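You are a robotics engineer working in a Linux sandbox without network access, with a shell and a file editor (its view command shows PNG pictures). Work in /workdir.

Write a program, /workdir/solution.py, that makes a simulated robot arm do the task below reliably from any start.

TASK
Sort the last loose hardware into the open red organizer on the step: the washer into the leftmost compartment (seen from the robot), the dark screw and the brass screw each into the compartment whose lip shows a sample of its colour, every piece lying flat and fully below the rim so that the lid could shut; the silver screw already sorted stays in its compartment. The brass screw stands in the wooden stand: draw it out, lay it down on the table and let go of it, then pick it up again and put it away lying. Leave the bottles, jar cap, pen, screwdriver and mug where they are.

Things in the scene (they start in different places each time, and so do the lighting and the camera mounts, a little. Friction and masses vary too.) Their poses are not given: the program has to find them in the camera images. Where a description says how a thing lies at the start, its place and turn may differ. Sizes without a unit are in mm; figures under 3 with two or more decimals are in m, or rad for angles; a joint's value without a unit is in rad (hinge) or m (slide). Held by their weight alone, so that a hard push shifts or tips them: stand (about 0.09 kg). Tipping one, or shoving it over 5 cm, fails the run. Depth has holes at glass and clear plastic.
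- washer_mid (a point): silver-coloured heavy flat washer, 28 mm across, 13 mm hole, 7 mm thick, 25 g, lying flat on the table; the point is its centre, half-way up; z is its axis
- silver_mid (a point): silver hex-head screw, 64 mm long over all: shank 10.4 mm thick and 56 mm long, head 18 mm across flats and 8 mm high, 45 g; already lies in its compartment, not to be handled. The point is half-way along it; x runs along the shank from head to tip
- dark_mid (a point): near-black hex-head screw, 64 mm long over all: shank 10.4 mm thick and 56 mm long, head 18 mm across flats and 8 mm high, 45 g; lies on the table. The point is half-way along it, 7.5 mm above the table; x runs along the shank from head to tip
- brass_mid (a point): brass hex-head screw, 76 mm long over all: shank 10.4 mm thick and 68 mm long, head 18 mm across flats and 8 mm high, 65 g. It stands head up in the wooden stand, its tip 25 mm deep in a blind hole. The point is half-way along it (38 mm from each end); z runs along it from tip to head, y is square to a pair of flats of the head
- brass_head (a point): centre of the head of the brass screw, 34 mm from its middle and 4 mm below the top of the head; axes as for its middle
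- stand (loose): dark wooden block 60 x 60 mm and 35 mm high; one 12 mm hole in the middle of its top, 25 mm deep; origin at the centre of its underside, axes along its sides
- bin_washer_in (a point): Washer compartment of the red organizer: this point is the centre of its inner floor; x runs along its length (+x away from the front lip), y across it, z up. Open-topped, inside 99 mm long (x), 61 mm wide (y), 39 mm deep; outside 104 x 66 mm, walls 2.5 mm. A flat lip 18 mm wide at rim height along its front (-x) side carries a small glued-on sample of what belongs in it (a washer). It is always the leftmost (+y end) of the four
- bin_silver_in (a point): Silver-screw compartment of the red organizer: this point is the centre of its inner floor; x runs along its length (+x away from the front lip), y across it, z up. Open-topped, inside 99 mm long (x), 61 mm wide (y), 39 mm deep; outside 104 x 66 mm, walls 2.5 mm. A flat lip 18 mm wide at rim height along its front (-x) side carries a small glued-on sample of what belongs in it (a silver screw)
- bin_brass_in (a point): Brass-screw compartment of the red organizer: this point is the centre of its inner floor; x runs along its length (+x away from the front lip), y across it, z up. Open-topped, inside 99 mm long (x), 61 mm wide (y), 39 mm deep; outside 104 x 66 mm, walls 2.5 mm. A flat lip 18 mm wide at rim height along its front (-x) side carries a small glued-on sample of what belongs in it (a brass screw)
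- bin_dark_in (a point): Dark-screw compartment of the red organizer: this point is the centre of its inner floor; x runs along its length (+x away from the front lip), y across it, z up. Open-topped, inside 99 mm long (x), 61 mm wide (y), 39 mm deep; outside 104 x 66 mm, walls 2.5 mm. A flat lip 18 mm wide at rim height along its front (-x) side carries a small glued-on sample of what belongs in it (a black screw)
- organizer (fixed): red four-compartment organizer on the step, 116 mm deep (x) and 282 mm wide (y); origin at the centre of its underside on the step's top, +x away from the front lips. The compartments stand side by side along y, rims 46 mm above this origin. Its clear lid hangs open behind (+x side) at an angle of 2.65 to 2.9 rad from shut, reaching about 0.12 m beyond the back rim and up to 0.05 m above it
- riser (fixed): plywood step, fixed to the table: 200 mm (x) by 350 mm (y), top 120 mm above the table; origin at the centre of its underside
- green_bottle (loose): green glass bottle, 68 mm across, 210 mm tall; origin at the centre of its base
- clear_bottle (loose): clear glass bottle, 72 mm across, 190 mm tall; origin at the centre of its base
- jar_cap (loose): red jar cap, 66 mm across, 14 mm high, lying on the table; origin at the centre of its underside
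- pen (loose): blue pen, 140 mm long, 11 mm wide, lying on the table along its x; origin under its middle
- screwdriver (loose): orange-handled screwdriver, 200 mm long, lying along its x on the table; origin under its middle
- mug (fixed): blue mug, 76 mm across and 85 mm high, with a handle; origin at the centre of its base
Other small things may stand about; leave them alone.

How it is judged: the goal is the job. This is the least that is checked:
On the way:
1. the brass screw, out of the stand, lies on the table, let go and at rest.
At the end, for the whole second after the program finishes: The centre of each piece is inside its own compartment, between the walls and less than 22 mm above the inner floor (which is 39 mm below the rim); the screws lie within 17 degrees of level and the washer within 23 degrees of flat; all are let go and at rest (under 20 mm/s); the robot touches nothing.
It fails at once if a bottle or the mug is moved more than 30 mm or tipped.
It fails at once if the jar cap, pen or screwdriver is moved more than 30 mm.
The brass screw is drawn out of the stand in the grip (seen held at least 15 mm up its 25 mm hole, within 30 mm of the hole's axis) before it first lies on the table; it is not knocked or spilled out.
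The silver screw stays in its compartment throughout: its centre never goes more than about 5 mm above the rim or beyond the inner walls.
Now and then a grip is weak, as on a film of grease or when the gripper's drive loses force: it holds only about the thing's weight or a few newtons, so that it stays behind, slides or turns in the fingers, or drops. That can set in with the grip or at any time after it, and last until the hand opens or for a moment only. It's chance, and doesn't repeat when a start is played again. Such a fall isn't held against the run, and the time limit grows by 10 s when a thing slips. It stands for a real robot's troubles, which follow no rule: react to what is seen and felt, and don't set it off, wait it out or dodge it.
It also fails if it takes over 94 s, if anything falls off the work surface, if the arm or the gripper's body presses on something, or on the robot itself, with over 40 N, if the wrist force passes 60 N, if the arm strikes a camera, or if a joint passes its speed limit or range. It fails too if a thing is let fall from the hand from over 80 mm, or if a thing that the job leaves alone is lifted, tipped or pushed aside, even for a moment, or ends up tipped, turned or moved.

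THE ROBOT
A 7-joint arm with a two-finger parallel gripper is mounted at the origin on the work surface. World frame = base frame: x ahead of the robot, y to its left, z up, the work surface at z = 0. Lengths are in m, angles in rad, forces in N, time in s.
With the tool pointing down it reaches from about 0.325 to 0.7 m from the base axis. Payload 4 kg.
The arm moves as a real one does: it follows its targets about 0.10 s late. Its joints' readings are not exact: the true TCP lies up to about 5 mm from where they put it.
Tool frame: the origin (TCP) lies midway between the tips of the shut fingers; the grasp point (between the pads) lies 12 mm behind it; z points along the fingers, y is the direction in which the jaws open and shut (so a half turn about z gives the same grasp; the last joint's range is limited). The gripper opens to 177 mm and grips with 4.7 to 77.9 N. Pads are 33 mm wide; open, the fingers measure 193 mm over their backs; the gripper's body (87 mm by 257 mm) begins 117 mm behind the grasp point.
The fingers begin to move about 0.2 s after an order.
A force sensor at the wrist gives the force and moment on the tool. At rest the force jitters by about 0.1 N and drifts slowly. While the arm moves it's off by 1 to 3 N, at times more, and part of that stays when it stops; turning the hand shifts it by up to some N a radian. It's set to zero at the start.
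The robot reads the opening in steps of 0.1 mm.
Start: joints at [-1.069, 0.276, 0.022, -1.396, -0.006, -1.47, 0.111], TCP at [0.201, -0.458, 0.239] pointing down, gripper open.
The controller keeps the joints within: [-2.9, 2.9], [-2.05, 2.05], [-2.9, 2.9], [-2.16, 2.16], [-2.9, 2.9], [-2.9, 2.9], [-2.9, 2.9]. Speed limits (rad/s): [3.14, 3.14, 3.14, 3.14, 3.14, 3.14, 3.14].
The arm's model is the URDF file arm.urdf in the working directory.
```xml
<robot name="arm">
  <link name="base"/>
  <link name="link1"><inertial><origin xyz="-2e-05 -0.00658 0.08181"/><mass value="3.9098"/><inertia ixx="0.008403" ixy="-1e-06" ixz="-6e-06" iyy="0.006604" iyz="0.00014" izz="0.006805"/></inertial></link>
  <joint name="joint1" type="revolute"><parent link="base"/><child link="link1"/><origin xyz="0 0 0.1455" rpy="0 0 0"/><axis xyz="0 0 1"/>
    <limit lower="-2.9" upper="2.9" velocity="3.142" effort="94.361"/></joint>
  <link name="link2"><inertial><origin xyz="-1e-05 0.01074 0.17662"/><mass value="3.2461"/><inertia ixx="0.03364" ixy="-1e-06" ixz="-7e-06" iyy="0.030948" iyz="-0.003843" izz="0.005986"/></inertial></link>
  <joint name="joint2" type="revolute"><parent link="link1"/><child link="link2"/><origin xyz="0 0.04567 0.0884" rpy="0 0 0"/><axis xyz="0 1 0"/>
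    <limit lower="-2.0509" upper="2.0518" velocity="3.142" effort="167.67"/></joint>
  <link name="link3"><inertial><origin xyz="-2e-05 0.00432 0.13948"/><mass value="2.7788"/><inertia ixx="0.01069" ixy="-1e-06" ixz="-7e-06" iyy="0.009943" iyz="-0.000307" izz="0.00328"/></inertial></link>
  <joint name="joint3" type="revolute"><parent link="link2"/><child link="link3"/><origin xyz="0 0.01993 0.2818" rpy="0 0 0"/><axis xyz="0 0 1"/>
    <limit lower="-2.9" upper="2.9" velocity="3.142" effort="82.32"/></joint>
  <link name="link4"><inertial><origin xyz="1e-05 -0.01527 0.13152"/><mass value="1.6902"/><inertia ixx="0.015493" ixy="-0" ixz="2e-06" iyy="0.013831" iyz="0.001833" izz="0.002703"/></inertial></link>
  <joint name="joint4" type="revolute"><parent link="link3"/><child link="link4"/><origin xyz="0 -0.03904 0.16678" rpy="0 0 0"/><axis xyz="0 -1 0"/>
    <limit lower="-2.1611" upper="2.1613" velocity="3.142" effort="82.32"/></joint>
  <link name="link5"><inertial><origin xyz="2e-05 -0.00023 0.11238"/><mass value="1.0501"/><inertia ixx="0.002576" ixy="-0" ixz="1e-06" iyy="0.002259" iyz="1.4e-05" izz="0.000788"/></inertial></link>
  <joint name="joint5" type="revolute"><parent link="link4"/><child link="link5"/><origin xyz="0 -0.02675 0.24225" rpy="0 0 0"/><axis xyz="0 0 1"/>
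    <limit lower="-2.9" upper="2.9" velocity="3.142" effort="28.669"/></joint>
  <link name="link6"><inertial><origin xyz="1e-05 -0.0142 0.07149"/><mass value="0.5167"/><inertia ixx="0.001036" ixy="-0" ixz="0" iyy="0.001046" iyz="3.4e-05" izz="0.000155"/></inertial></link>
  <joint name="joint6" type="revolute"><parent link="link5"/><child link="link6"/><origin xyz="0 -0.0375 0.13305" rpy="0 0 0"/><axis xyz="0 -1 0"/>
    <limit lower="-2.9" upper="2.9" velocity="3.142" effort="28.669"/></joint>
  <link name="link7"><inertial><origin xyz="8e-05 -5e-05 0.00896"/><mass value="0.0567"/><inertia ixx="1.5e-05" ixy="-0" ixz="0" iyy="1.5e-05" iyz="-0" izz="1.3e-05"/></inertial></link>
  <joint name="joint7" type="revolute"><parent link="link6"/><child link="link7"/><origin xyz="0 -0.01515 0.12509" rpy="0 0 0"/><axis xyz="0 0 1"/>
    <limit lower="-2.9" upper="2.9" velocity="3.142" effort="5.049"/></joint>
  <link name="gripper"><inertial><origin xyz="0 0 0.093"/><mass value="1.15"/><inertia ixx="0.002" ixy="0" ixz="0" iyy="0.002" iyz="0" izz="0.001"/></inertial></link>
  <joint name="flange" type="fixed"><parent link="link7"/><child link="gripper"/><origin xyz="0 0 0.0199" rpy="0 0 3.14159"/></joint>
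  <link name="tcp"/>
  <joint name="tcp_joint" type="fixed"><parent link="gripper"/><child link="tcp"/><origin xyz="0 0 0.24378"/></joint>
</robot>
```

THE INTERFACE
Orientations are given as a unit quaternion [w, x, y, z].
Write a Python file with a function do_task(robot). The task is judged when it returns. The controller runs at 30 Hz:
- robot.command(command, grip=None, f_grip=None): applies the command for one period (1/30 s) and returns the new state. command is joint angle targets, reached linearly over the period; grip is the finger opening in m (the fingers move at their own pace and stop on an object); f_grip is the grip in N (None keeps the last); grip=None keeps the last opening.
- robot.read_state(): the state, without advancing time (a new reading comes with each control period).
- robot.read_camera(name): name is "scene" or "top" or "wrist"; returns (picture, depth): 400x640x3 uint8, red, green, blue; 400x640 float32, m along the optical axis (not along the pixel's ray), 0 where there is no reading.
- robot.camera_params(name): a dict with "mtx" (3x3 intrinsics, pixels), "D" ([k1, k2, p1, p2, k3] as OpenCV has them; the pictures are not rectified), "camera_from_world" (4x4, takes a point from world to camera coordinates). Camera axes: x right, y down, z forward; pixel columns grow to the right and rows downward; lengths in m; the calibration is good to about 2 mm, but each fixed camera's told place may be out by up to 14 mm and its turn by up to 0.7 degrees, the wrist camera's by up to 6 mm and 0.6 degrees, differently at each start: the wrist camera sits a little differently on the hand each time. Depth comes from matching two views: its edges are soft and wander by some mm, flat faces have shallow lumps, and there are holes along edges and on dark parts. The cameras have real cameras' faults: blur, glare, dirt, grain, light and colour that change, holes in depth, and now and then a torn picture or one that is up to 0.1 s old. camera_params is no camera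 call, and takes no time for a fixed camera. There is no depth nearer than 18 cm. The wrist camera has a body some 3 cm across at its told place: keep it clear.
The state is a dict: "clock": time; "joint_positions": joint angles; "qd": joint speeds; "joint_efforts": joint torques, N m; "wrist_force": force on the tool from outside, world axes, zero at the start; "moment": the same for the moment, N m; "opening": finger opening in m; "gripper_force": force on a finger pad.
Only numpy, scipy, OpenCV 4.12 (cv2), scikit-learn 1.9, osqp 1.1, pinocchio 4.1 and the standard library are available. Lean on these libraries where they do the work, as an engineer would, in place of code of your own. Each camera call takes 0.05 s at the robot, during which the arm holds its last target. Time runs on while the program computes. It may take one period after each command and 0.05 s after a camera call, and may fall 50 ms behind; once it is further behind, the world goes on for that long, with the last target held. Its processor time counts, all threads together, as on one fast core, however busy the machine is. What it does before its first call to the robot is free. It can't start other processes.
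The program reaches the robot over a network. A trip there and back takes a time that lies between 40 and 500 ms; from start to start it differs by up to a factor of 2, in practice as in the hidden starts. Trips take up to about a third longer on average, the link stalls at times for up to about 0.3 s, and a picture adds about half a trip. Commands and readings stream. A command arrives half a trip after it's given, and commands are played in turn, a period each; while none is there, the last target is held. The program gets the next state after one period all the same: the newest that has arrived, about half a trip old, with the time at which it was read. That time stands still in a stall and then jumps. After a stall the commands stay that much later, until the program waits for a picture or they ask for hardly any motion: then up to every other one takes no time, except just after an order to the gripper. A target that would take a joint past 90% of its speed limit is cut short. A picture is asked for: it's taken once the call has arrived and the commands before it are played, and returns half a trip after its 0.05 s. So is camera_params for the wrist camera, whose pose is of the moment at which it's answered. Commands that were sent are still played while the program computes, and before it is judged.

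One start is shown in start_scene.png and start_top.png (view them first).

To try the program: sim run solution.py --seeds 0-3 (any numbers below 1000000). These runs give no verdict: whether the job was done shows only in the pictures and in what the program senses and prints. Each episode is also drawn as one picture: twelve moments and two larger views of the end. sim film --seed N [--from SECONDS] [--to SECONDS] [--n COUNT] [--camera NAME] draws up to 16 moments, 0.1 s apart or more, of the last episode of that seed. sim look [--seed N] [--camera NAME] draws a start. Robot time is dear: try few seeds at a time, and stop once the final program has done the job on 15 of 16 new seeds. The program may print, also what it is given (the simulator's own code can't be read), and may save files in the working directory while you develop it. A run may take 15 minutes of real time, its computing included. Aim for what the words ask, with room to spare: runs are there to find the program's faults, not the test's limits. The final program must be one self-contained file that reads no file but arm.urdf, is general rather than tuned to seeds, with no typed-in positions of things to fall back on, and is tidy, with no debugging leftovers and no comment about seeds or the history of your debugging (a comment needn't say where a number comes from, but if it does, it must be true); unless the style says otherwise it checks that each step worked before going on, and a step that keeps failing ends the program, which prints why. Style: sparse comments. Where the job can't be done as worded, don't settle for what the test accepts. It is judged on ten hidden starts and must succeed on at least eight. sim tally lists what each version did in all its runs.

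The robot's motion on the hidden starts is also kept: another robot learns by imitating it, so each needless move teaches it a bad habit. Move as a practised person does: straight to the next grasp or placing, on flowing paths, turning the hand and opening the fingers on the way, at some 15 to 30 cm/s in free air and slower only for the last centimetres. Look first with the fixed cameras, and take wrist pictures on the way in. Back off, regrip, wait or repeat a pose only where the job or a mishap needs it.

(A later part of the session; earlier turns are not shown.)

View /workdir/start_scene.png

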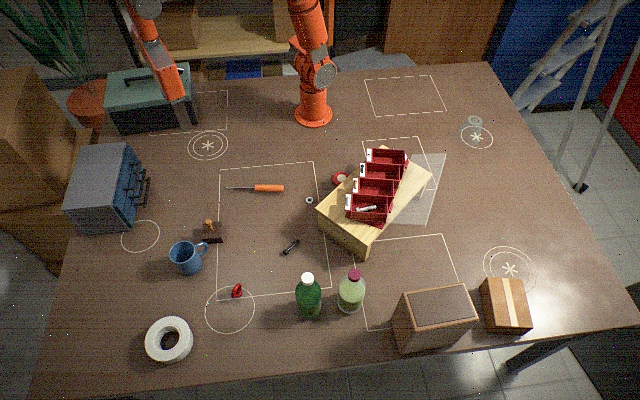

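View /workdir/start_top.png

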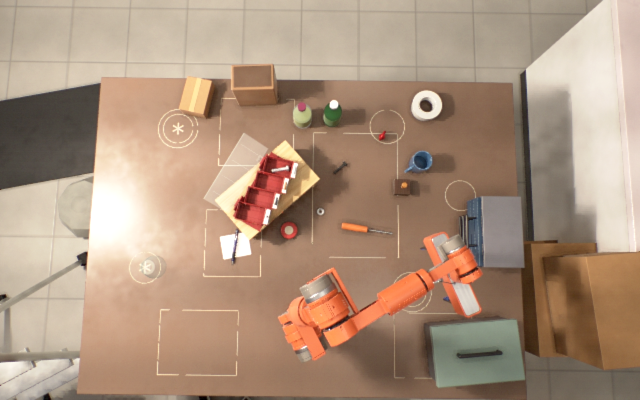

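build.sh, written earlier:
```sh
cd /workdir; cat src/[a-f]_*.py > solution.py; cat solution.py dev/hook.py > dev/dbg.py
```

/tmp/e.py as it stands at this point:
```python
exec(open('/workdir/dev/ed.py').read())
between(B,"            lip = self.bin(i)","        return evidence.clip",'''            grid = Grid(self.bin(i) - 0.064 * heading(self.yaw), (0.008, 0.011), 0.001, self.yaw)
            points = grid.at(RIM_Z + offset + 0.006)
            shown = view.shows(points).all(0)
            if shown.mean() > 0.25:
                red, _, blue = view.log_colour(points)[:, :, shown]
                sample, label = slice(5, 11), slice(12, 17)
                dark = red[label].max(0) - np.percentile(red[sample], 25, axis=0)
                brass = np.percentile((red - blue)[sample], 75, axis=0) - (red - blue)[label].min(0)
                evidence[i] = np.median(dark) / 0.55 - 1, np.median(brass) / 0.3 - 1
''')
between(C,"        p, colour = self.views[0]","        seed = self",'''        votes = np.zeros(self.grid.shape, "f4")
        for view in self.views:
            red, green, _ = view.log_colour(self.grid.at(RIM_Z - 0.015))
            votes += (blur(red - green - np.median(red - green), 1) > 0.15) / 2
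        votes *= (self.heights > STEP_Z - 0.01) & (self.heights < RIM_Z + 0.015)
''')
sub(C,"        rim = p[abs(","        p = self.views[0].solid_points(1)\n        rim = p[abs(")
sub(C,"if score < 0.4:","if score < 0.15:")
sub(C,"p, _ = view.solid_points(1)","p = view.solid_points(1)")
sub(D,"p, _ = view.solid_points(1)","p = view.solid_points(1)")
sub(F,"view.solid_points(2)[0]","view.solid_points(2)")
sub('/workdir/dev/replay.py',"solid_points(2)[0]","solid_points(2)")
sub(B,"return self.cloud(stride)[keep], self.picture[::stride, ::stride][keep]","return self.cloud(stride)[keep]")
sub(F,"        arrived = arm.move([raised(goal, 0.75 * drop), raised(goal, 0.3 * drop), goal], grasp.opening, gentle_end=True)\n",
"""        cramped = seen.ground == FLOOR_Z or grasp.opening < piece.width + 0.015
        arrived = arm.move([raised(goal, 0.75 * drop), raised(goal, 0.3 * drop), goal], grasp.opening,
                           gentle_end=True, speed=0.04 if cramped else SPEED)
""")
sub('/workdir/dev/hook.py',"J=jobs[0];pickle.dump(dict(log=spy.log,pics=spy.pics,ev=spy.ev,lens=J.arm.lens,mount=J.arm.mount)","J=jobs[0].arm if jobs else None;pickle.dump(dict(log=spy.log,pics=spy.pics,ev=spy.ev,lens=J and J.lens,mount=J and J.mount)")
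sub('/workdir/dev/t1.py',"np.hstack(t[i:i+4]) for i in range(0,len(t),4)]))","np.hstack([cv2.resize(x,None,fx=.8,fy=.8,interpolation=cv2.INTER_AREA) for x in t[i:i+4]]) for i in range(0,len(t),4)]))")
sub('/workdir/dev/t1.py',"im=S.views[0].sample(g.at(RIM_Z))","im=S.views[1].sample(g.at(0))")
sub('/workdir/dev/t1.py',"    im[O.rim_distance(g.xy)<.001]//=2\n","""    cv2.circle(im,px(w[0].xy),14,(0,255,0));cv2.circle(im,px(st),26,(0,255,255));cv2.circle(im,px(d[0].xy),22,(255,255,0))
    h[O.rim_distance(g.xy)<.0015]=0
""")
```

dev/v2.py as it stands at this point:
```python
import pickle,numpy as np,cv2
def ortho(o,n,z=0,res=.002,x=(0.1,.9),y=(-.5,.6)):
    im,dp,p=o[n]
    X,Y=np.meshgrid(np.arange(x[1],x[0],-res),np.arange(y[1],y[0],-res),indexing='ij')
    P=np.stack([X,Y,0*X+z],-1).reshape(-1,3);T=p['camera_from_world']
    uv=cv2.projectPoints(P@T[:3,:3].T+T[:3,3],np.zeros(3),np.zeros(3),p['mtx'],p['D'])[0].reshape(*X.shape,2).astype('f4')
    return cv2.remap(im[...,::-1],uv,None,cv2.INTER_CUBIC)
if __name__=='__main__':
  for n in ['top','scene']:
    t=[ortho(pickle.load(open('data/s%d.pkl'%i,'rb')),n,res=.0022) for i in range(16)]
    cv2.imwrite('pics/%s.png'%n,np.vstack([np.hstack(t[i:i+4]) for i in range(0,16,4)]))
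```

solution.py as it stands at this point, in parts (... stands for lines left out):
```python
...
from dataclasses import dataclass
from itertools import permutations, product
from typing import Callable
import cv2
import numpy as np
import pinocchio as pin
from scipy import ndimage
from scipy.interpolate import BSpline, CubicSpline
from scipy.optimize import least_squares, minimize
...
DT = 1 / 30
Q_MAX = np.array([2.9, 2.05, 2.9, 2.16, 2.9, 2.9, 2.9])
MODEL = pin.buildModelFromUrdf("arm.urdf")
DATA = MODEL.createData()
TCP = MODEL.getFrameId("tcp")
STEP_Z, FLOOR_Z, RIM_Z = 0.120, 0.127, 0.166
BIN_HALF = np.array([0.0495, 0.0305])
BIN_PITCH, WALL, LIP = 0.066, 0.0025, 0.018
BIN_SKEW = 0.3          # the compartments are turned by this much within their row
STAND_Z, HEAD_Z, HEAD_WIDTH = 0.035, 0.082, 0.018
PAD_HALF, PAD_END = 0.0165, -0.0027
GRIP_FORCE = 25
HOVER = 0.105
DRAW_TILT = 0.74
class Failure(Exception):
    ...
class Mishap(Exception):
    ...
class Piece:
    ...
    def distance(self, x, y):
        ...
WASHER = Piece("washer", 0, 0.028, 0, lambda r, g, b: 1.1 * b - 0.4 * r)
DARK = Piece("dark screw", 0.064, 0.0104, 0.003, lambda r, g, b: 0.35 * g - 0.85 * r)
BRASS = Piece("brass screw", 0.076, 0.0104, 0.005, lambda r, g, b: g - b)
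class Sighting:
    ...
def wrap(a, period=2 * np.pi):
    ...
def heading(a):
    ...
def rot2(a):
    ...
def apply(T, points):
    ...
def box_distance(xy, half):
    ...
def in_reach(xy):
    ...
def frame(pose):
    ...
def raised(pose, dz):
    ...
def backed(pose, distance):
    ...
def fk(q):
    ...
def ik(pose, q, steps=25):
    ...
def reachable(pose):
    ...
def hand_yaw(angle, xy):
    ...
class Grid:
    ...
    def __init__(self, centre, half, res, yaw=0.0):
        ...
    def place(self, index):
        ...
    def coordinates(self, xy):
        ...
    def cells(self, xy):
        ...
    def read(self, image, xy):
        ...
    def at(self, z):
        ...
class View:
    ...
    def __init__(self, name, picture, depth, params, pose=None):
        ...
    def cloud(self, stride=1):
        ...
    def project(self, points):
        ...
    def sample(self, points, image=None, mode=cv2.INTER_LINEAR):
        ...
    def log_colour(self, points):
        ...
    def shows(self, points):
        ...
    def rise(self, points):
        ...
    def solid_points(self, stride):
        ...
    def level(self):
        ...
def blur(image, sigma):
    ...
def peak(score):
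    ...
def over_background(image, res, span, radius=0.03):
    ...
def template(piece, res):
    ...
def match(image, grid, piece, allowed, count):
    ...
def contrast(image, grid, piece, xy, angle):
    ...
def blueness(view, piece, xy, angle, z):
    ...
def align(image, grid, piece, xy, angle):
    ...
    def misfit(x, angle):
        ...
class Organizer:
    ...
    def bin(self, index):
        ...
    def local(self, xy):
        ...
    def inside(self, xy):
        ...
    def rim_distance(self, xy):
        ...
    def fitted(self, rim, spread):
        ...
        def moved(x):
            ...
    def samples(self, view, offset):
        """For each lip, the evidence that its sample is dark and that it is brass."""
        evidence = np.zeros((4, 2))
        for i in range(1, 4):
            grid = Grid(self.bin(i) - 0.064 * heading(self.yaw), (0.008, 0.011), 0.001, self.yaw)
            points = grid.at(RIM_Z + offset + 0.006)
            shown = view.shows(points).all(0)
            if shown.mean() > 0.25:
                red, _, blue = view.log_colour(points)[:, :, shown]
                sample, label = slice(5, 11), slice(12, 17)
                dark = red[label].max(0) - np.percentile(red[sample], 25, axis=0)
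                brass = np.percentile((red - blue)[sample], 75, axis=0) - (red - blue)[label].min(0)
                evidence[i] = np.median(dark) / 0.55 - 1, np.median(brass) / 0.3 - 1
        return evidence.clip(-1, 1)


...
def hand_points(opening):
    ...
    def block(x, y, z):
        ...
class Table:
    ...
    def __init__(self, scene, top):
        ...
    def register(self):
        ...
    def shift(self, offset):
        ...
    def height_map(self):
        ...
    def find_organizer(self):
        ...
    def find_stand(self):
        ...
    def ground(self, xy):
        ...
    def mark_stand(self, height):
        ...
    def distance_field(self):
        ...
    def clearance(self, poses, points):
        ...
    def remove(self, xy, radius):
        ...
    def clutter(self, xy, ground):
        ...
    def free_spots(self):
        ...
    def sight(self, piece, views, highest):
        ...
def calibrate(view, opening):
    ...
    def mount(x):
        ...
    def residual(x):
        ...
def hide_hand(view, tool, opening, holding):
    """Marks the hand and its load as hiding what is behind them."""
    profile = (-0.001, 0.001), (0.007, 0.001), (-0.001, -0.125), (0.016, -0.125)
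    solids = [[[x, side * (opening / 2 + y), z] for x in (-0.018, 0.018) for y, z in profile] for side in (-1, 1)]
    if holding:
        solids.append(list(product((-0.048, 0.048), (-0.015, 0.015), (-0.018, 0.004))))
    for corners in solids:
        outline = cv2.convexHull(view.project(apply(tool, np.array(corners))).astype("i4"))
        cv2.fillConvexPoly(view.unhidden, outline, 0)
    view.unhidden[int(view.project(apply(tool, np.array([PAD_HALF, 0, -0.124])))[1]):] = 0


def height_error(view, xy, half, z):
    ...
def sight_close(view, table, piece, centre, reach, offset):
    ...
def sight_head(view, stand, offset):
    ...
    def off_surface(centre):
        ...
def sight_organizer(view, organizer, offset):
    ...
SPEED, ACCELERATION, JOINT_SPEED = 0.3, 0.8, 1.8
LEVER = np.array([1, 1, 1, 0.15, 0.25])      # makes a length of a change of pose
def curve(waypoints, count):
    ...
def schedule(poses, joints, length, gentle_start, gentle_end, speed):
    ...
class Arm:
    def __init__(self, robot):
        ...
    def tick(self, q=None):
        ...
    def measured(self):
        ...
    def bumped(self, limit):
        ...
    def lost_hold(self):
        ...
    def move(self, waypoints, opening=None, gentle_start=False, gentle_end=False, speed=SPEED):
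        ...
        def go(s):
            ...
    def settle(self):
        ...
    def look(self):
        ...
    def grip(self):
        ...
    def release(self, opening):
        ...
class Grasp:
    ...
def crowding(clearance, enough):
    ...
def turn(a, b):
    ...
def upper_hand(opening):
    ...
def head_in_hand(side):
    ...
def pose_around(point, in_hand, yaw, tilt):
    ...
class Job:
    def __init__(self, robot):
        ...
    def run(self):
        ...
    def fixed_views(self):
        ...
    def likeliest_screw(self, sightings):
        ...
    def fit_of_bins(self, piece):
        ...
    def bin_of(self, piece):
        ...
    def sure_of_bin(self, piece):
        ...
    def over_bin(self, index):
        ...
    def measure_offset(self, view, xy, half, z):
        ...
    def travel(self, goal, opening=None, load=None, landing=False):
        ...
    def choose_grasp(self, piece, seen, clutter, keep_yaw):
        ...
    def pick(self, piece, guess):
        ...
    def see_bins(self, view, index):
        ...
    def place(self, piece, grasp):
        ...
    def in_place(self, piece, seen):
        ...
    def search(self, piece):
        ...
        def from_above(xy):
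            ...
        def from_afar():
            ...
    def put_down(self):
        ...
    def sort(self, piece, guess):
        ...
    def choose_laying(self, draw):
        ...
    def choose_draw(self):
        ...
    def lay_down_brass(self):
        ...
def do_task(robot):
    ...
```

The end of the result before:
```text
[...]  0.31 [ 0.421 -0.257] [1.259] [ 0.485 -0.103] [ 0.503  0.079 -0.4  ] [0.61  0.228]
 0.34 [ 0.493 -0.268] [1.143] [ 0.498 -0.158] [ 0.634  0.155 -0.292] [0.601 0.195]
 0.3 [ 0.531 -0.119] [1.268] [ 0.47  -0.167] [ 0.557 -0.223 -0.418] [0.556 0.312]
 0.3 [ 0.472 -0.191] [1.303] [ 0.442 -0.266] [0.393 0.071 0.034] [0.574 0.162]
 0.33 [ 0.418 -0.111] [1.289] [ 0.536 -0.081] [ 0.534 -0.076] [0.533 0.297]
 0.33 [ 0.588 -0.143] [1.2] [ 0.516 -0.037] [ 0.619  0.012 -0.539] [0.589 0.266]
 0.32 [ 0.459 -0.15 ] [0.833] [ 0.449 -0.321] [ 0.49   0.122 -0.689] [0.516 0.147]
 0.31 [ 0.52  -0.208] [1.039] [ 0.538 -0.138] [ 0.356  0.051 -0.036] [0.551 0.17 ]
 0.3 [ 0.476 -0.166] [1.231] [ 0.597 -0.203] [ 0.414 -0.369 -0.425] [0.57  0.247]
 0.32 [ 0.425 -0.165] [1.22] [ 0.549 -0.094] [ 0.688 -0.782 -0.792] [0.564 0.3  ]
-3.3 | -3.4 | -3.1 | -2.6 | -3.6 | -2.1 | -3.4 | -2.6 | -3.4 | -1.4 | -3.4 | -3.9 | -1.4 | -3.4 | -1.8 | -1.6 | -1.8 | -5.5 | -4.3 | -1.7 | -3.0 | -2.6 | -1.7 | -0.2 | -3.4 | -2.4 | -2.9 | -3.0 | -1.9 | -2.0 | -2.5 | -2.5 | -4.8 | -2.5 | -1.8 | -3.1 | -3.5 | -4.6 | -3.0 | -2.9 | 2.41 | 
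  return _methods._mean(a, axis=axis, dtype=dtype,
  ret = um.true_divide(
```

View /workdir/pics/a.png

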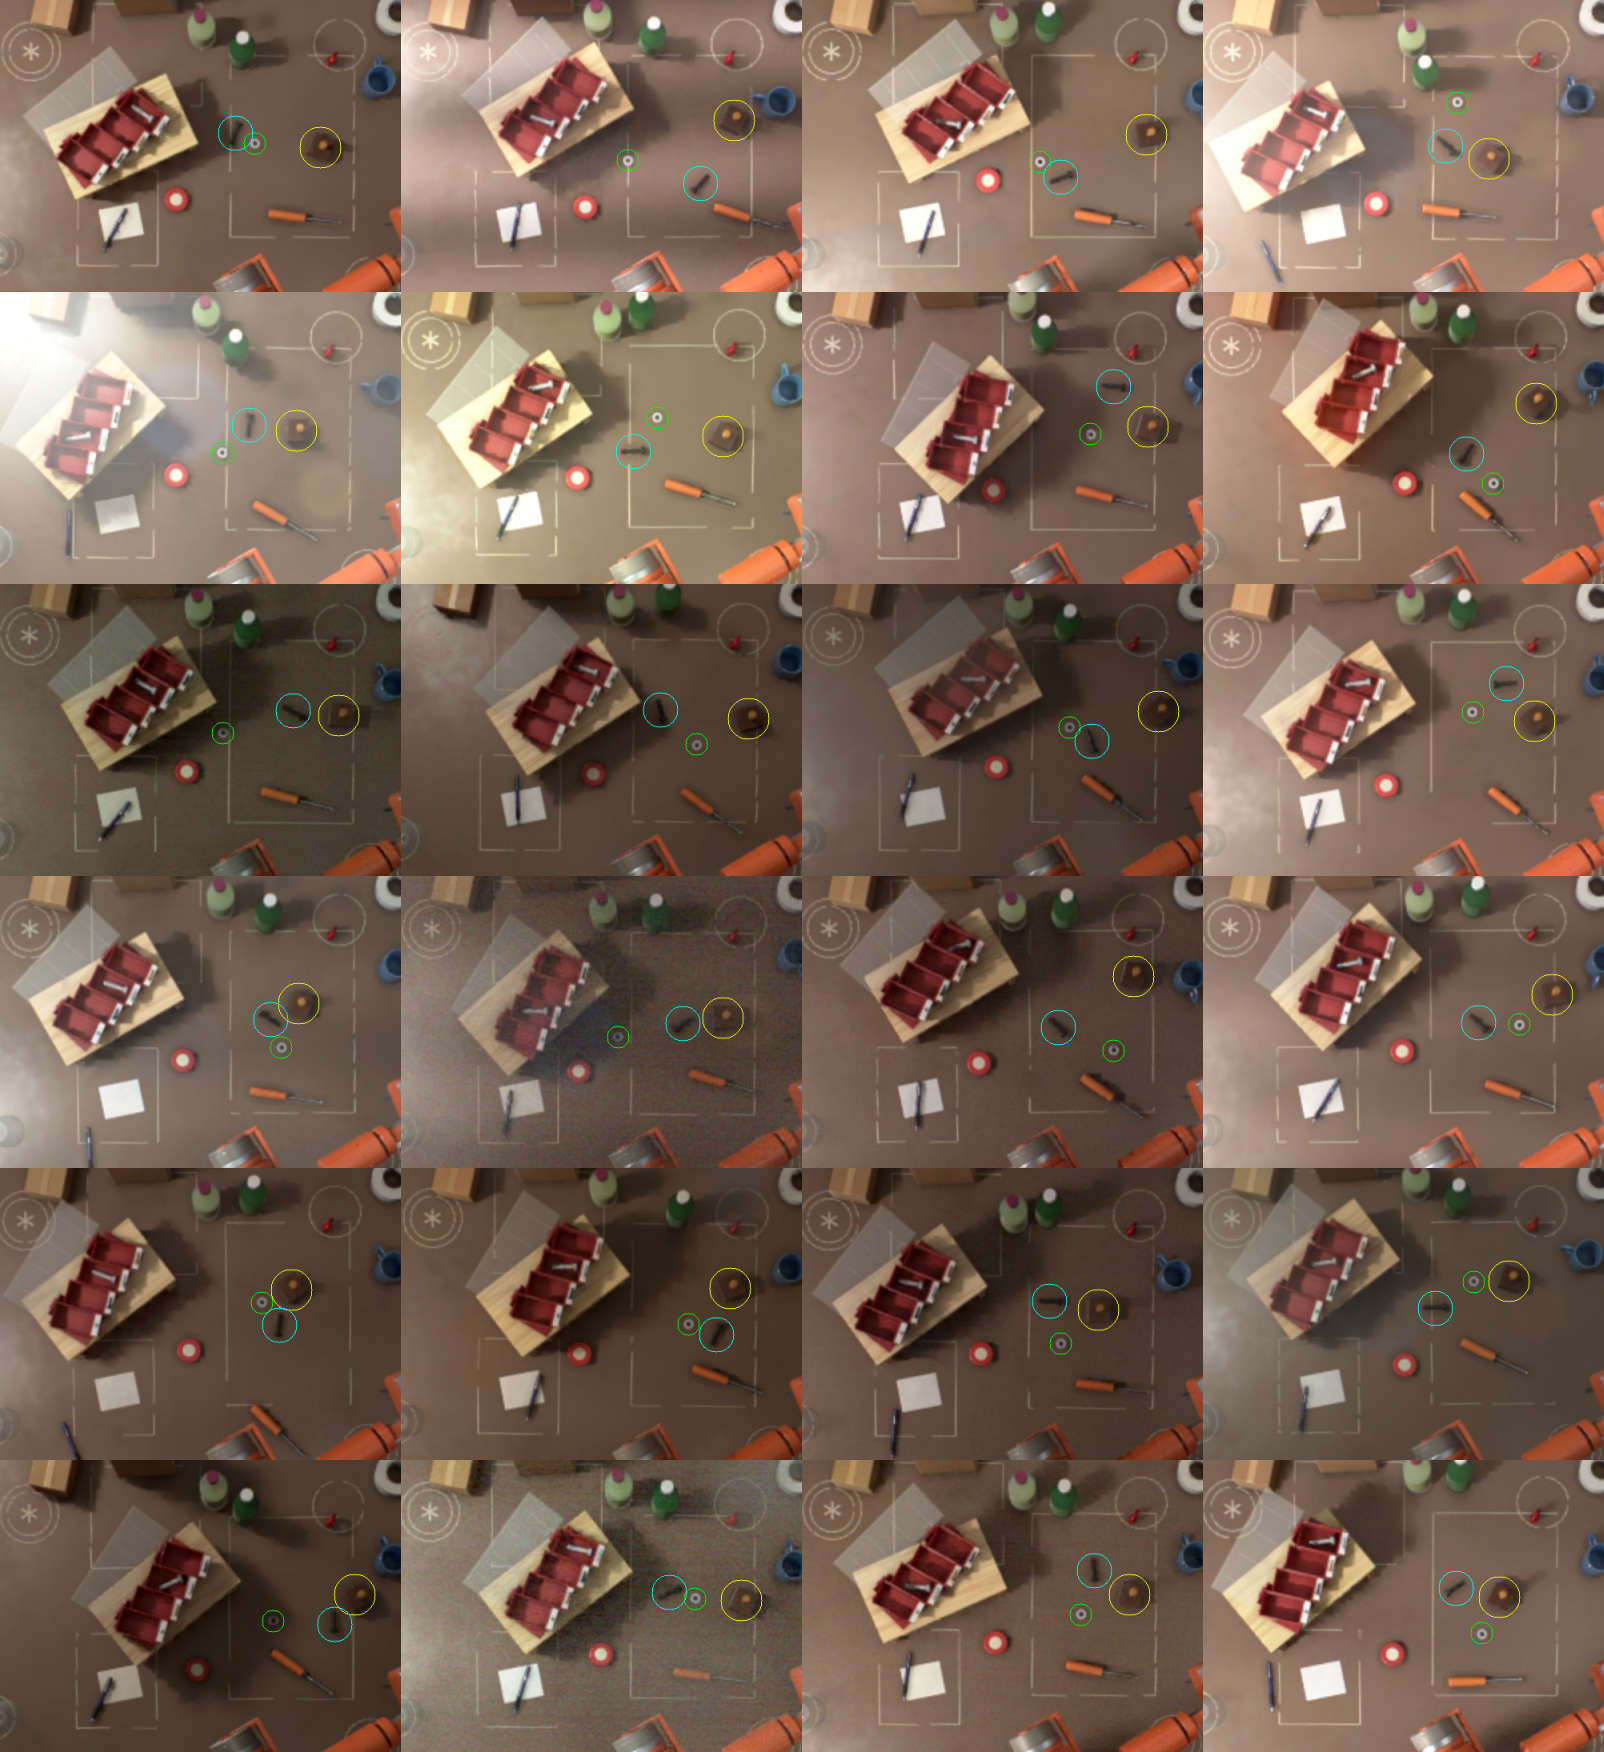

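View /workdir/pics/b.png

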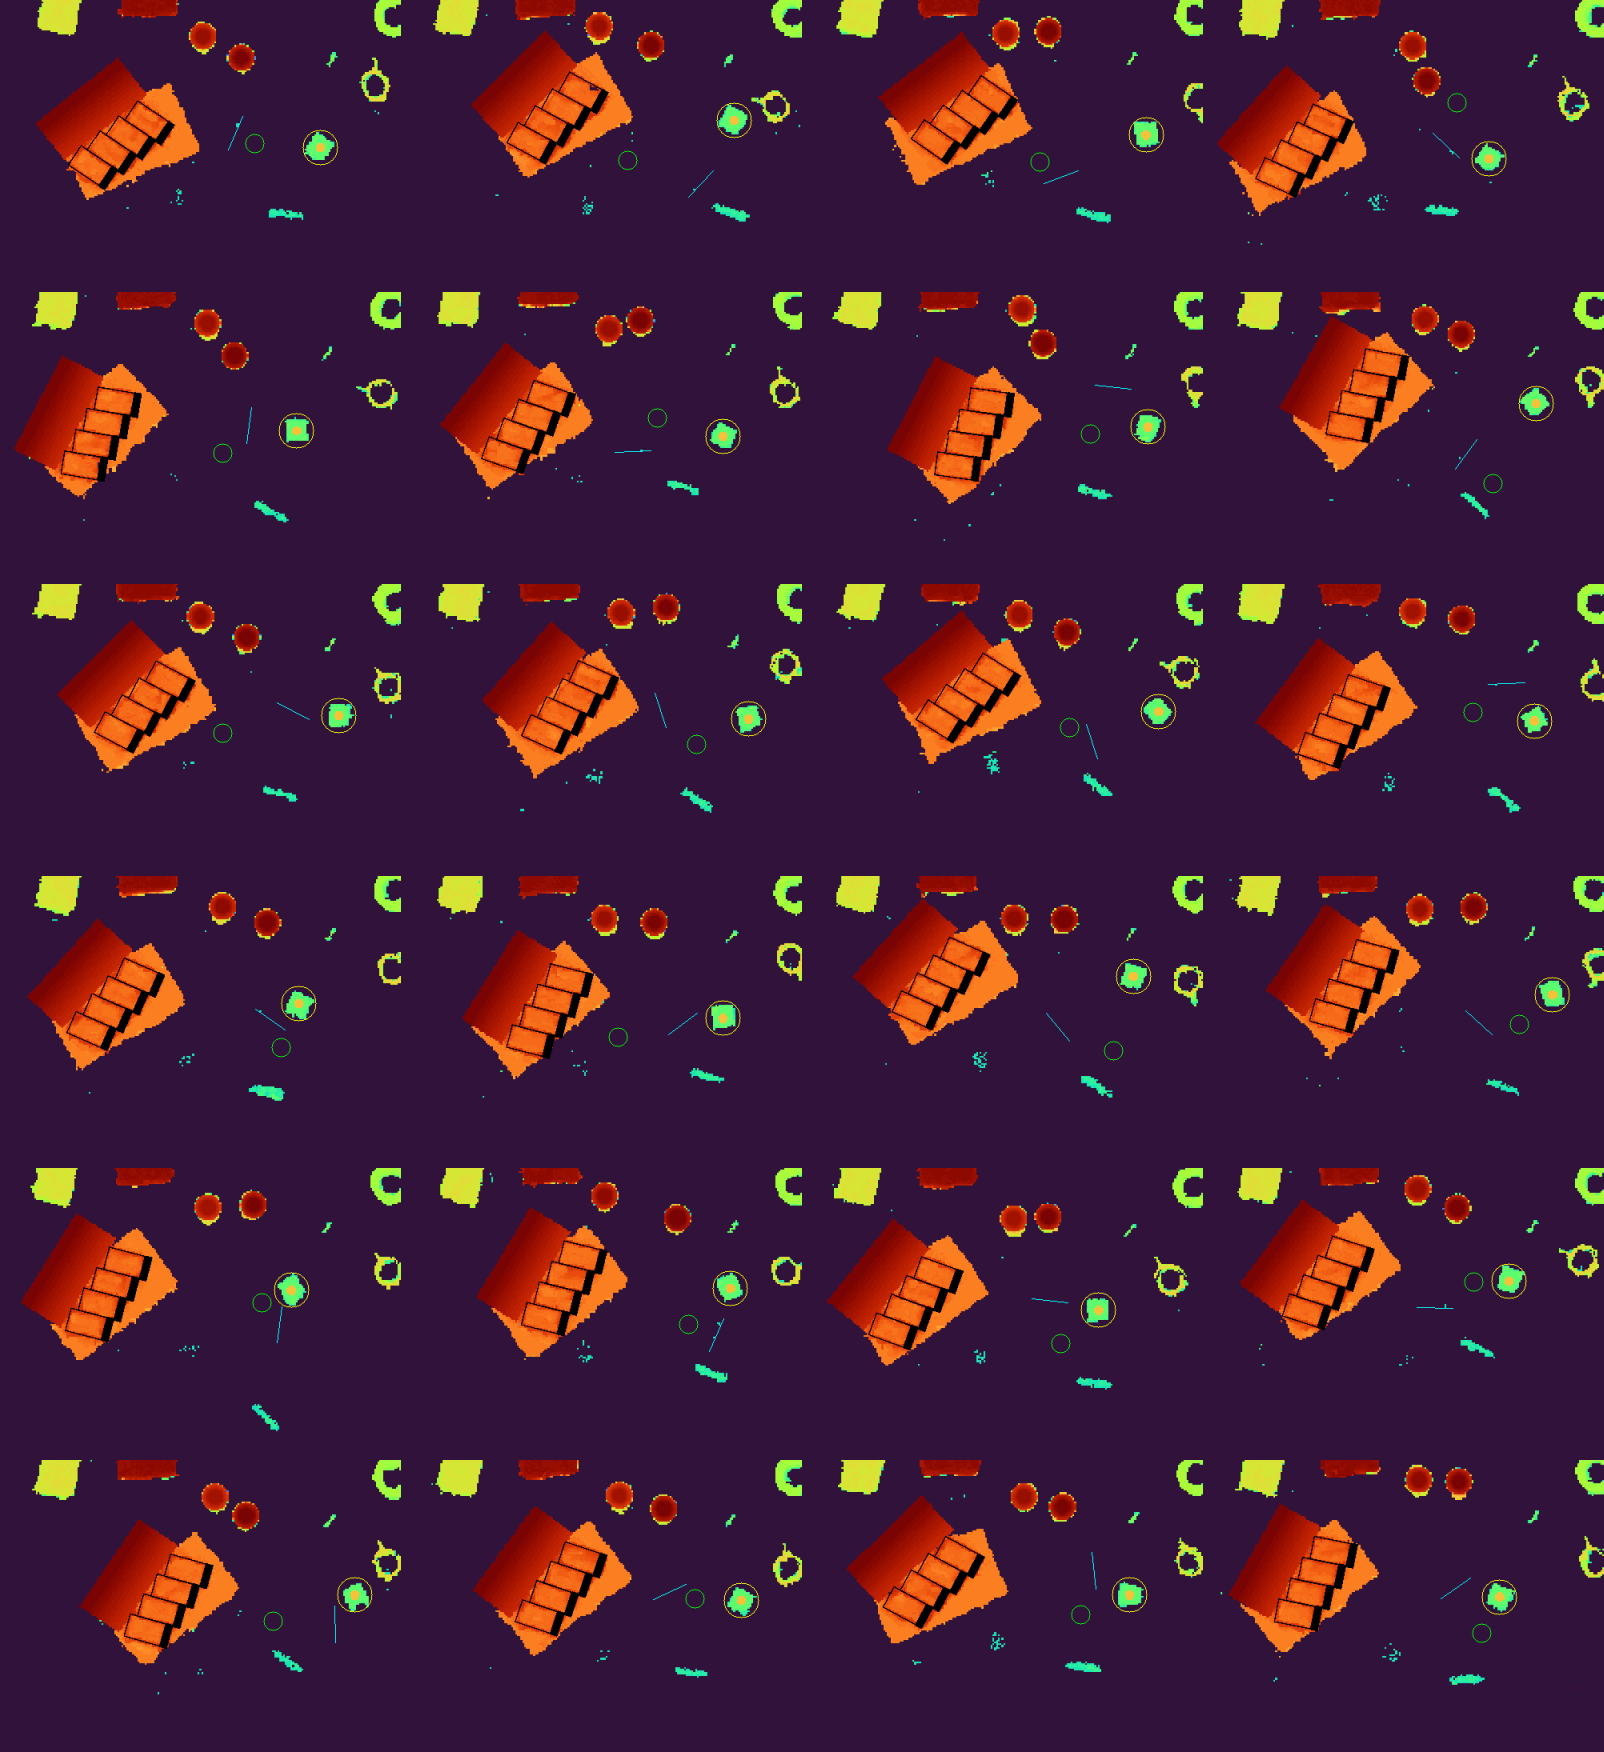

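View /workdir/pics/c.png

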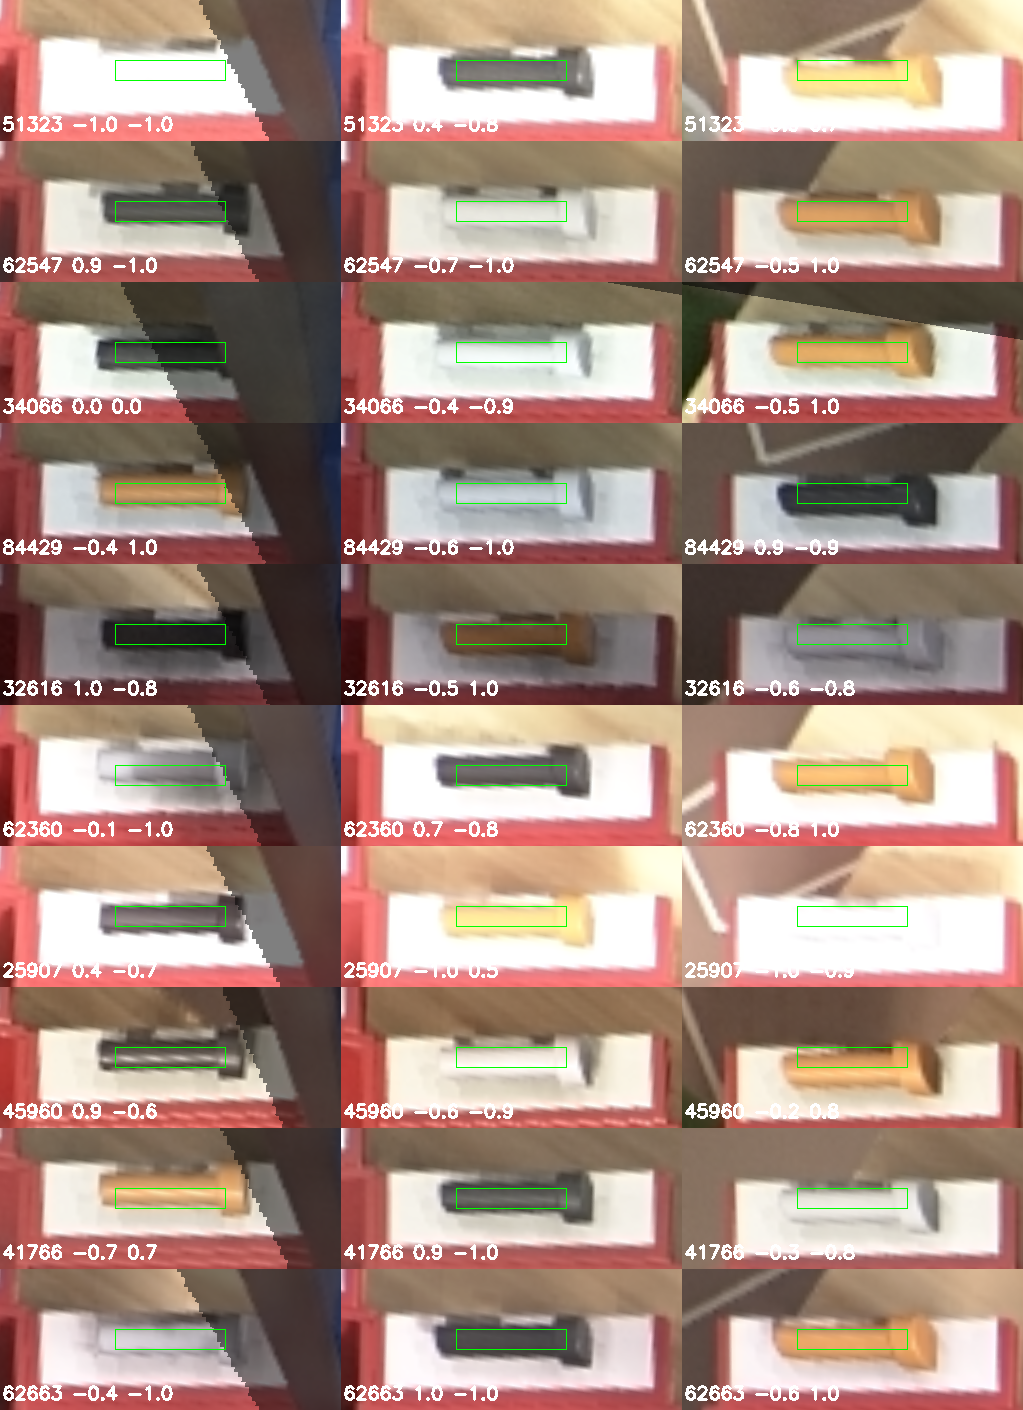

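```bash
cd /workdir; cat > /tmp/e.py <<'E'
exec(open('/workdir/dev/ed.py').read())
sub(B,"red[sample], 25,","red[sample], 40,")
sub(D,"(0.007, 0.001), (-0.001, -0.125), (0.016, -0.125)","(0.006, 0.001), (-0.001, -0.125), (0.014, -0.125)")
E
python /tmp/e.py; sh dev/build.sh; cat > dev/dry.py <<'E'
import pickle,sys,time
exec(open('solution.py').read())
np.set_printoptions(precision=3,suppress=True,linewidth=220,legacy='1.25')
class Fake:
    def __init__(s,st):s.st=dict(st);s.n=0;s.Q=[]
    def command(s,q,grip=None,f_grip=None):
        s.n+=1;s.Q.append(q);s.st=dict(s.st,joint_positions=q,opening=grip or .02);return s.st
for i in range(int(sys.argv[1]),int(sys.argv[2])):
    o=pickle.load(open('data/s%d.pkl'%i,'rb'));J=Job.__new__(Job);T=J.table=Table(View('scene',*o['scene']),View('top',*o['top']))
    a=J.arm=Arm.__new__(Arm);R=a.robot=Fake(o['state']);a.state=R.st;a.q=R.st['joint_positions'];a.opening=.177;t=fk(a.q);a.pose=np.r_[t[:3,3],np.arctan2(t[1,0],t[0,0]),0];a.forces=[np.zeros(3)];a.holding=False
    J.offset=0;ev=[T.organizer.samples(v,0)[1:] for v in T.views];out=[]
    J.samples=np.zeros((4,2));J.samples[1+i%2*2,1]=J.samples[3-i%2*2,0]=1
    def carry(pc,s):
        g=J.choose_grasp(pc,s,T.clutter(s.xy,0),False);J.travel(raised(g.pose,HOVER),pc.width+.018);a.move([g.pose]);T.remove(s.xy,.05)
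        out.append('%s q7 %.1f t%.1f o%.0f c%.0f'%(pc.name[0],a.q[6],g.pose[4],(g.opening-pc.width)*1e3,1e3*T.clearance([g.pose],upper_hand(.04))[0]))
        h=min(J.over_bin(J.bin_of(pc)),key=lambda p:turn(a.pose,p))+[0,0,0,0,g.pose[4]];J.travel(h);out.append('q4 %.2f'%a.q[3]);a.move([raised(h,-.082)])
    try:
        carry(WASHER,T.sight(WASHER,T.views,0)[0]);carry(DARK,T.sight(DARK,T.views,0)[0])
        t0=time.time();d,e,l=J.choose_draw();t0=time.time()-t0;J.travel(backed(d,.085),.036);a.move([d]);T.mark_stand(STAND_Z);a.holding=True
        sd=np.sign(d[4]);load=head_in_hand(sd)+np.array([[.024],[.048],[.072]])*[sd*np.sin(DRAW_TILT),0,np.cos(DRAW_TILT)]
        J.travel(l,load=load,landing=True);a.holding=False
        out.append('draw %+d y%.1f c%.0f lay y%.1f d%.2f c%.0f'%(sd,d[3],1e3*T.clearance([d],upper_hand(.04))[0],l[3],np.linalg.norm(e.xy-T.stand),1e3*T.clearance([l],hand_points(.04))[0]));carry(BRASS,e)
    except (Mishap,Failure) as m:out.append('FAIL %s'%m)
    Q=np.array(R.Q);print(i,'%.0fs'%(R.n/30),'qd %.1f'%(abs(np.diff(Q,axis=0)).max()*30),*out,sep=' | ')
    if len(sys.argv)>3:print('      ',ev[0].T.round(1).tolist(),ev[1].T.round(1).tolist())
E
export OMP_NUM_THREADS=1; python dev/dry.py 0 16 x; python dev/dry.py 16 40
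```

```text
0 | 27s | qd 1.8 | w q7 -0.3 t0.0 o18 c27 | q4 -1.39 | d q7 0.7 t0.0 o18 c40 | q4 -1.06 | draw -1 y0.3 c40 lay y0.3 d0.19 c29 | b q7 -0.3 t0.0 o18 c40 | q4 -1.31
       [[1.0, -0.7, -0.3], [-1.0, -1.0, 0.2]] [[-0.2, -0.9, -0.7], [-1.0, -1.0, -0.6]]
1 | 26s | qd 1.4 | w q7 -0.3 t0.0 o18 c40 | q4 -1.18 | d q7 -1.9 t0.0 o18 c36 | q4 -1.07 | draw -1 y0.4 c40 lay y0.8 d0.13 c25 | b q7 -1.1 t0.0 o18 c40 | q4 -0.70
       [[-0.8, 0.6, -0.7], [-1.0, -1.0, -0.1]] [[-0.7, -0.1, -0.6], [-1.0, -1.0, -0.6]]
2 | 26s | qd 1.6 | w q7 -0.6 t0.0 o18 c10 | q4 -1.49 | d q7 0.3 t0.0 o18 c40 | q4 -1.19 | draw -1 y0.2 c40 lay y0.2 d0.17 c28 | b q7 -0.6 t0.0 o18 c40 | q4 -1.42
       [[-0.8, -0.9, -0.9], [-1.0, -1.0, -0.2]] [[-1.0, -1.0, -1.0], [-1.0, -1.0, -1.0]]
3 | 26s | qd 1.7 | w q7 -0.2 t0.0 o18 c40 | q4 -1.13 | d q7 -1.0 t0.0 o18 c40 | q4 -1.08 | draw -1 y0.2 c40 lay y0.6 d0.12 c16 | b q7 -0.9 t0.0 o18 c40 | q4 -0.87
       [[-0.8, -1.0, -1.0], [-1.0, -1.0, -1.0]] [[-0.7, -1.0, -1.0], [-1.0, -1.0, -1.0]]
4 | 26s | qd 1.7 | w q7 -0.2 t0.0 o18 c40 | q4 -1.21 | d q7 -1.1 t0.0 o18 c40 | q4 -0.87 | draw -1 y0.7 c40 lay y1.6 d0.15 c11 | b q7 -1.7 t0.0 o18 c40 | q4 -1.13
       [[-1.0, -0.5, -0.9], [-1.0, -1.0, -0.2]] [[-1.0, -0.7, -1.0], [-1.0, -1.0, -0.9]]
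5 | 26s | qd 1.5 | w q7 -0.2 t0.0 o18 c40 | q4 -1.08 | d q7 -1.2 t0.0 o18 c40 | q4 -0.99 | draw -1 y0.3 c40 lay y1.2 d0.12 c40 | b q7 -1.5 t0.0 o18 c40 | q4 -0.69
       [[-1.0, -1.0, -1.0], [-1.0, -1.0, -1.0]] [[-1.0, -1.0, -1.0], [-1.0, -1.0, -1.0]]
6 | 25s | qd 1.4 | w q7 -0.7 t0.0 o18 c39 | q4 -1.51 | d q7 -1.3 t0.0 o18 c40 | q4 -1.13 | draw -1 y0.4 c40 lay y0.4 d0.12 c40 | b q7 -0.9 t0.0 o18 c40 | q4 -1.41
       [[-0.9, -1.0, -1.0], [-1.0, -1.0, -1.0]] [[-1.0, -1.0, -1.0], [-1.0, -1.0, -1.0]]
7 | 26s | qd 1.5 | w q7 -0.2 t0.0 o18 c40 | q4 -1.25 | d q7 0.8 t0.0 o18 c40 | q4 -1.14 | draw -1 y0.5 c40 lay y0.5 d0.13 c40 | b q7 -0.8 t0.0 o18 c40 | q4 -0.78
       [[-0.7, -0.5, 0.5], [-1.0, 0.2, -0.7]] [[-0.3, -0.4, 0.4], [-1.0, -0.3, -0.9]]
8 | 26s | qd 1.5 | w q7 -0.2 t0.0 o18 c40 | q4 -1.29 | d q7 0.5 t0.0 o18 c13 | q4 -0.96 | draw -1 y0.4 c40 lay y1.3 d0.13 c18 | b q7 -1.6 t0.0 o18 c40 | q4 -1.22
       [[-1.0, -1.0, -1.0], [-1.0, -1.0, -1.0]] [[-1.0, -1.0, -1.0], [-1.0, -1.0, -1.0]]
9 | 26s | qd 1.5 | w q7 -0.3 t0.0 o18 c40 | q4 -1.17 | d q7 -0.6 t0.0 o18 c34 | q4 -1.09 | draw -1 y0.4 c40 lay y0.8 d0.13 c28 | b q7 -0.9 t0.0 o18 c40 | q4 -0.81
       [[-1.0, -0.8, 1.0], [-1.0, 0.3, -1.0]] [[-1.0, -1.0, -0.7], [-1.0, -1.0, -1.0]]
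10 | 25s | qd 1.8 | w q7 -0.5 t0.0 o18 c21 | q4 -1.22 | d q7 -0.4 t0.0 o18 c36 | q4 -0.86 | draw -1 y0.3 c40 lay y0.3 d0.12 c13 | b q7 -0.6 t0.0 o18 c40 | q4 -1.13
       [[-1.0, 0.1, -0.8], [-0.8, -1.0, -1.0]] [[-1.0, -1.0, -1.0], [-1.0, -1.0, -1.0]]
11 | 25s | qd 1.5 | w q7 -1.2 t-0.3 o18 c20 | q4 -1.68 | d q7 -0.6 t0.0 o18 c16 | q4 -1.33 | draw -1 y0.2 c40 lay y0.6 d0.12 c12 | b q7 -1.0 t0.0 o18 c40 | q4 -1.16
       [[-1.0, -1.0, -1.0], [-1.0, -1.0, -1.0]] [[-1.0, -1.0, -1.0], [-1.0, -1.0, -1.0]]
12 | 25s | qd 1.4 | w q7 -0.3 t0.0 o18 c40 | q4 -1.26 | d q7 0.3 t0.0 o18 c28 | q4 -0.81 | draw -1 y0.3 c40 lay y0.7 d0.15 c35 | b q7 -1.1 t0.0 o18 c40 | q4 -1.15
       [[-1.0, -1.0, -1.0], [-1.0, -1.0, -1.0]] [[-1.0, -1.0, -1.0], [-1.0, -1.0, -1.0]]
13 | 26s | qd 1.7 | w q7 0.0 t0.0 o18 c40 | q4 -0.84 | d q7 0.2 t0.0 o18 c40 | q4 -0.82 | draw -1 y0.8 c40 lay y0.8 d0.15 c8 | b q7 -0.7 t0.0 o18 c40 | q4 -0.67
       [[-1.0, -1.0, -1.0], [-1.0, -1.0, -1.0]] [[-1.0, -1.0, -1.0], [-1.0, -1.0, -1.0]]
14 | 25s | qd 1.3 | w q7 -0.6 t0.0 o18 c40 | q4 -1.37 | d q7 -1.0 t0.0 o18 c40 | q4 -0.85 | draw -1 y0.6 c40 lay y0.6 d0.18 c11 | b q7 -0.8 t0.0 o18 c40 | q4 -1.23
       [[-0.9, -0.8, 0.3], [-1.0, -0.5, -1.0]] [[-1.0, -1.0, -0.7], [-1.0, -1.0, -1.0]]
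15 | 27s | qd 1.7 | w q7 -0.2 t0.0 o18 c31 | q4 -1.02 | d q7 1.0 t0.0 o18 c40 | q4 -0.97 | draw -1 y0.2 c40 lay y0.6 d0.12 c24 | b q7 -0.9 t0.0 o18 c40 | q4 -0.73
       [[-1.0, -1.0, -1.0], [-1.0, -1.0, -1.0]] [[-1.0, -1.0, -1.0], [-1.0, -1.0, -1.0]]
16 | 26s | qd 1.8 | w q7 -0.2 t0.0 o18 c25 | q4 -1.23 | d q7 0.4 t0.0 o18 c10 | q4 -1.11 | draw -1 y0.2 c40 lay y0.2 d0.13 c30 | b q7 -0.4 t0.0 o18 c40 | q4 -1.22
17 | 26s | qd 1.8 | w q7 -0.3 t0.0 o18 c37 | q4 -1.23 | d q7 0.4 t0.0 o18 c40 | q4 -1.14 | draw -1 y0.3 c40 lay y0.3 d0.12 c19 | b q7 -0.6 t0.0 o18 c40 | q4 -0.85
18 | 25s | qd 1.8 | w q7 -0.4 t0.0 o18 c37 | q4 -1.23 | d q7 1.1 t0.0 o18 c21 | q4 -0.93 | draw +1 y-3.0 c40 lay y-3.0 d0.15 c38 | b q7 2.6 t0.0 o18 c40 | q4 -1.16
19 | 26s | qd 1.6 | w q7 1.9 t0.0 o18 c18 | q4 -1.21 | d q7 2.3 t0.0 o18 c40 | q4 -1.17 | draw +1 y-2.8 c40 lay y-1.9 d0.12 c37 | b q7 1.9 t0.0 o18 c40 | q4 -1.02
20 | 26s | qd 1.6 | w q7 -0.3 t0.0 o18 c40 | q4 -1.24 | d q7 0.1 t0.0 o18 c40 | q4 -0.82 | draw -1 y0.6 c40 lay y1.5 d0.13 c34 | b q7 -1.6 t0.0 o18 c40 | q4 -1.14
21 | 25s | qd 1.8 | w q7 -0.2 t0.0 o18 c40 | q4 -1.27 | d q7 -1.6 t0.0 o18 c40 | q4 -1.19 | draw -1 y0.2 c40 lay y0.6 d0.12 c32 | b q7 -0.8 t0.0 o18 c40 | q4 -0.93
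22 | 25s | qd 1.5 | w q7 -0.7 t0.0 o18 c40 | q4 -1.57 | d q7 -1.8 t0.0 o18 c40 | q4 -1.09 | draw -1 y0.6 c40 lay y0.2 d0.14 c23 | b q7 -0.6 t0.0 o18 c40 | q4 -1.44
23 | 25s | qd 1.8 | w q7 -0.2 t0.0 o18 c40 | q4 -1.23 | d q7 0.5 t0.0 o18 c40 | q4 -1.06 | draw -1 y0.6 c40 lay y1.5 d0.12 c32 | b q7 -1.8 t0.0 o18 c40 | q4 -0.49
24 | 26s | qd 1.7 | w q7 -0.6 t0.0 o18 c17 | q4 -1.22 | d q7 -1.3 t0.0 o18 c40 | q4 -0.88 | draw -1 y0.3 c40 lay y0.3 d0.15 c12 | b q7 -0.6 t0.0 o18 c40 | q4 -1.14
25 | 25s | qd 1.4 | w q7 -0.2 t0.0 o18 c40 | q4 -1.35 | d q7 -0.4 t0.0 o18 c10 | q4 -1.24 | draw -1 y0.4 c40 lay y0.8 d0.14 c19 | b q7 -1.1 t0.0 o18 c40 | q4 -0.92
26 | 25s | qd 1.5 | w q7 -0.6 t0.0 o18 c39 | q4 -1.21 | d q7 -0.6 t0.0 o18 c40 | q4 -0.84 | draw -1 y0.2 c40 lay y0.6 d0.14 c14 | b q7 -1.0 t0.0 o18 c40 | q4 -1.12
27 | 26s | qd 1.5 | w q7 -0.0 t0.0 o18 c29 | q4 -1.37 | d q7 -1.9 t0.0 o18 c40 | q4 -1.28 | draw -1 y0.5 c40 lay y0.5 d0.12 c38 | b q7 -0.8 t0.0 o18 c40 | q4 -1.00
28 | 26s | qd 1.8 | w q7 -0.1 t0.0 o18 c40 | q4 -1.13 | d q7 -1.1 t0.0 o18 c32 | q4 -0.82 | draw -1 y0.4 c40 lay y0.4 d0.15 c12 | b q7 -0.4 t0.0 o18 c40 | q4 -1.06
29 | 26s | qd 1.3 | w q7 -0.3 t0.0 o18 c25 | q4 -1.41 | d q7 0.7 t0.0 o18 c40 | q4 -1.30 | draw -1 y0.5 c40 lay y0.9 d0.12 c9 | b q7 -1.1 t0.0 o18 c40 | q4 -0.97
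30 | 25s | qd 1.3 | w q7 -0.3 t0.0 o18 c40 | q4 -1.07 | d q7 -0.8 t0.0 o18 c40 | q4 -0.58 | draw -1 y0.4 c40 lay y0.8 d0.17 c19 | b q7 -1.0 t0.0 o18 c40 | q4 -0.96
31 | 26s | qd 1.4 | w q7 -0.3 t0.0 o18 c40 | q4 -1.21 | d q7 -1.0 t0.0 o18 c40 | q4 -1.07 | draw -1 y0.5 c40 lay y0.5 d0.12 c28 | b q7 -0.9 t0.0 o18 c40 | q4 -0.63
32 | 26s | qd 1.8 | w q7 -0.3 t0.0 o18 c38 | q4 -1.13 | d q7 -0.1 t0.0 o18 c40 | q4 -0.67 | draw -1 y0.5 c40 lay y0.5 d0.12 c29 | b q7 -0.7 t0.0 o18 c40 | q4 -1.03
33 | 26s | qd 1.8 | w q7 -0.4 t0.0 o18 c40 | q4 -1.36 | d q7 -0.0 t0.0 o18 c40 | q4 -1.22 | draw -1 y0.5 c40 lay y1.4 d0.13 c23 | b q7 -1.8 t0.0 o18 c40 | q4 -0.81
34 | 25s | qd 1.8 | w q7 -0.0 t0.0 o18 c40 | q4 -1.19 | d q7 -1.5 t0.0 o18 c40 | q4 -0.88 | draw -1 y0.4 c40 lay y0.4 d0.13 c26 | b q7 -0.6 t0.0 o18 c40 | q4 -1.12
35 | 25s | qd 1.5 | w q7 -0.3 t0.0 o18 c40 | q4 -1.10 | d q7 -1.5 t0.0 o18 c40 | q4 -0.99 | draw -1 y0.5 c40 lay y0.9 d0.12 c11 | b q7 -1.0 t0.0 o18 c40 | q4 -0.60
36 | 26s | qd 1.4 | w q7 -0.3 t0.0 o18 c25 | q4 -1.52 | d q7 -0.5 t0.0 o18 c35 | q4 -1.10 | draw -1 y0.5 c40 lay y0.5 d0.12 c18 | b q7 -0.9 t0.0 o18 c40 | q4 -1.41
37 | 25s | qd 1.7 | w q7 -0.2 t0.0 o18 c40 | q4 -1.39 | d q7 -2.1 t0.0 o18 c39 | q4 -1.28 | draw -1 y0.5 c40 lay y1.4 d0.13 c13 | b q7 -1.7 t0.0 o18 c40 | q4 -0.95
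38 | 26s | qd 1.8 | w q7 -0.1 t0.0 o18 c40 | q4 -1.14 | d q7 -0.3 t0.0 o18 c40 | q4 -0.83 | draw -1 y0.3 c40 lay y0.3 d0.16 c25 | b q7 -0.5 t0.0 o18 c40 | q4 -1.08
39 | 26s | qd 1.5 | w q7 -0.1 t0.0 o18 c40 | q4 -1.15 | d q7 0.9 t0.0 o18 c40 | q4 -1.03 | draw +1 y-2.6 c40 lay y-2.2 d0.12 c36 | b q7 2.1 t0.0 o18 c40 | q4 -0.62
```

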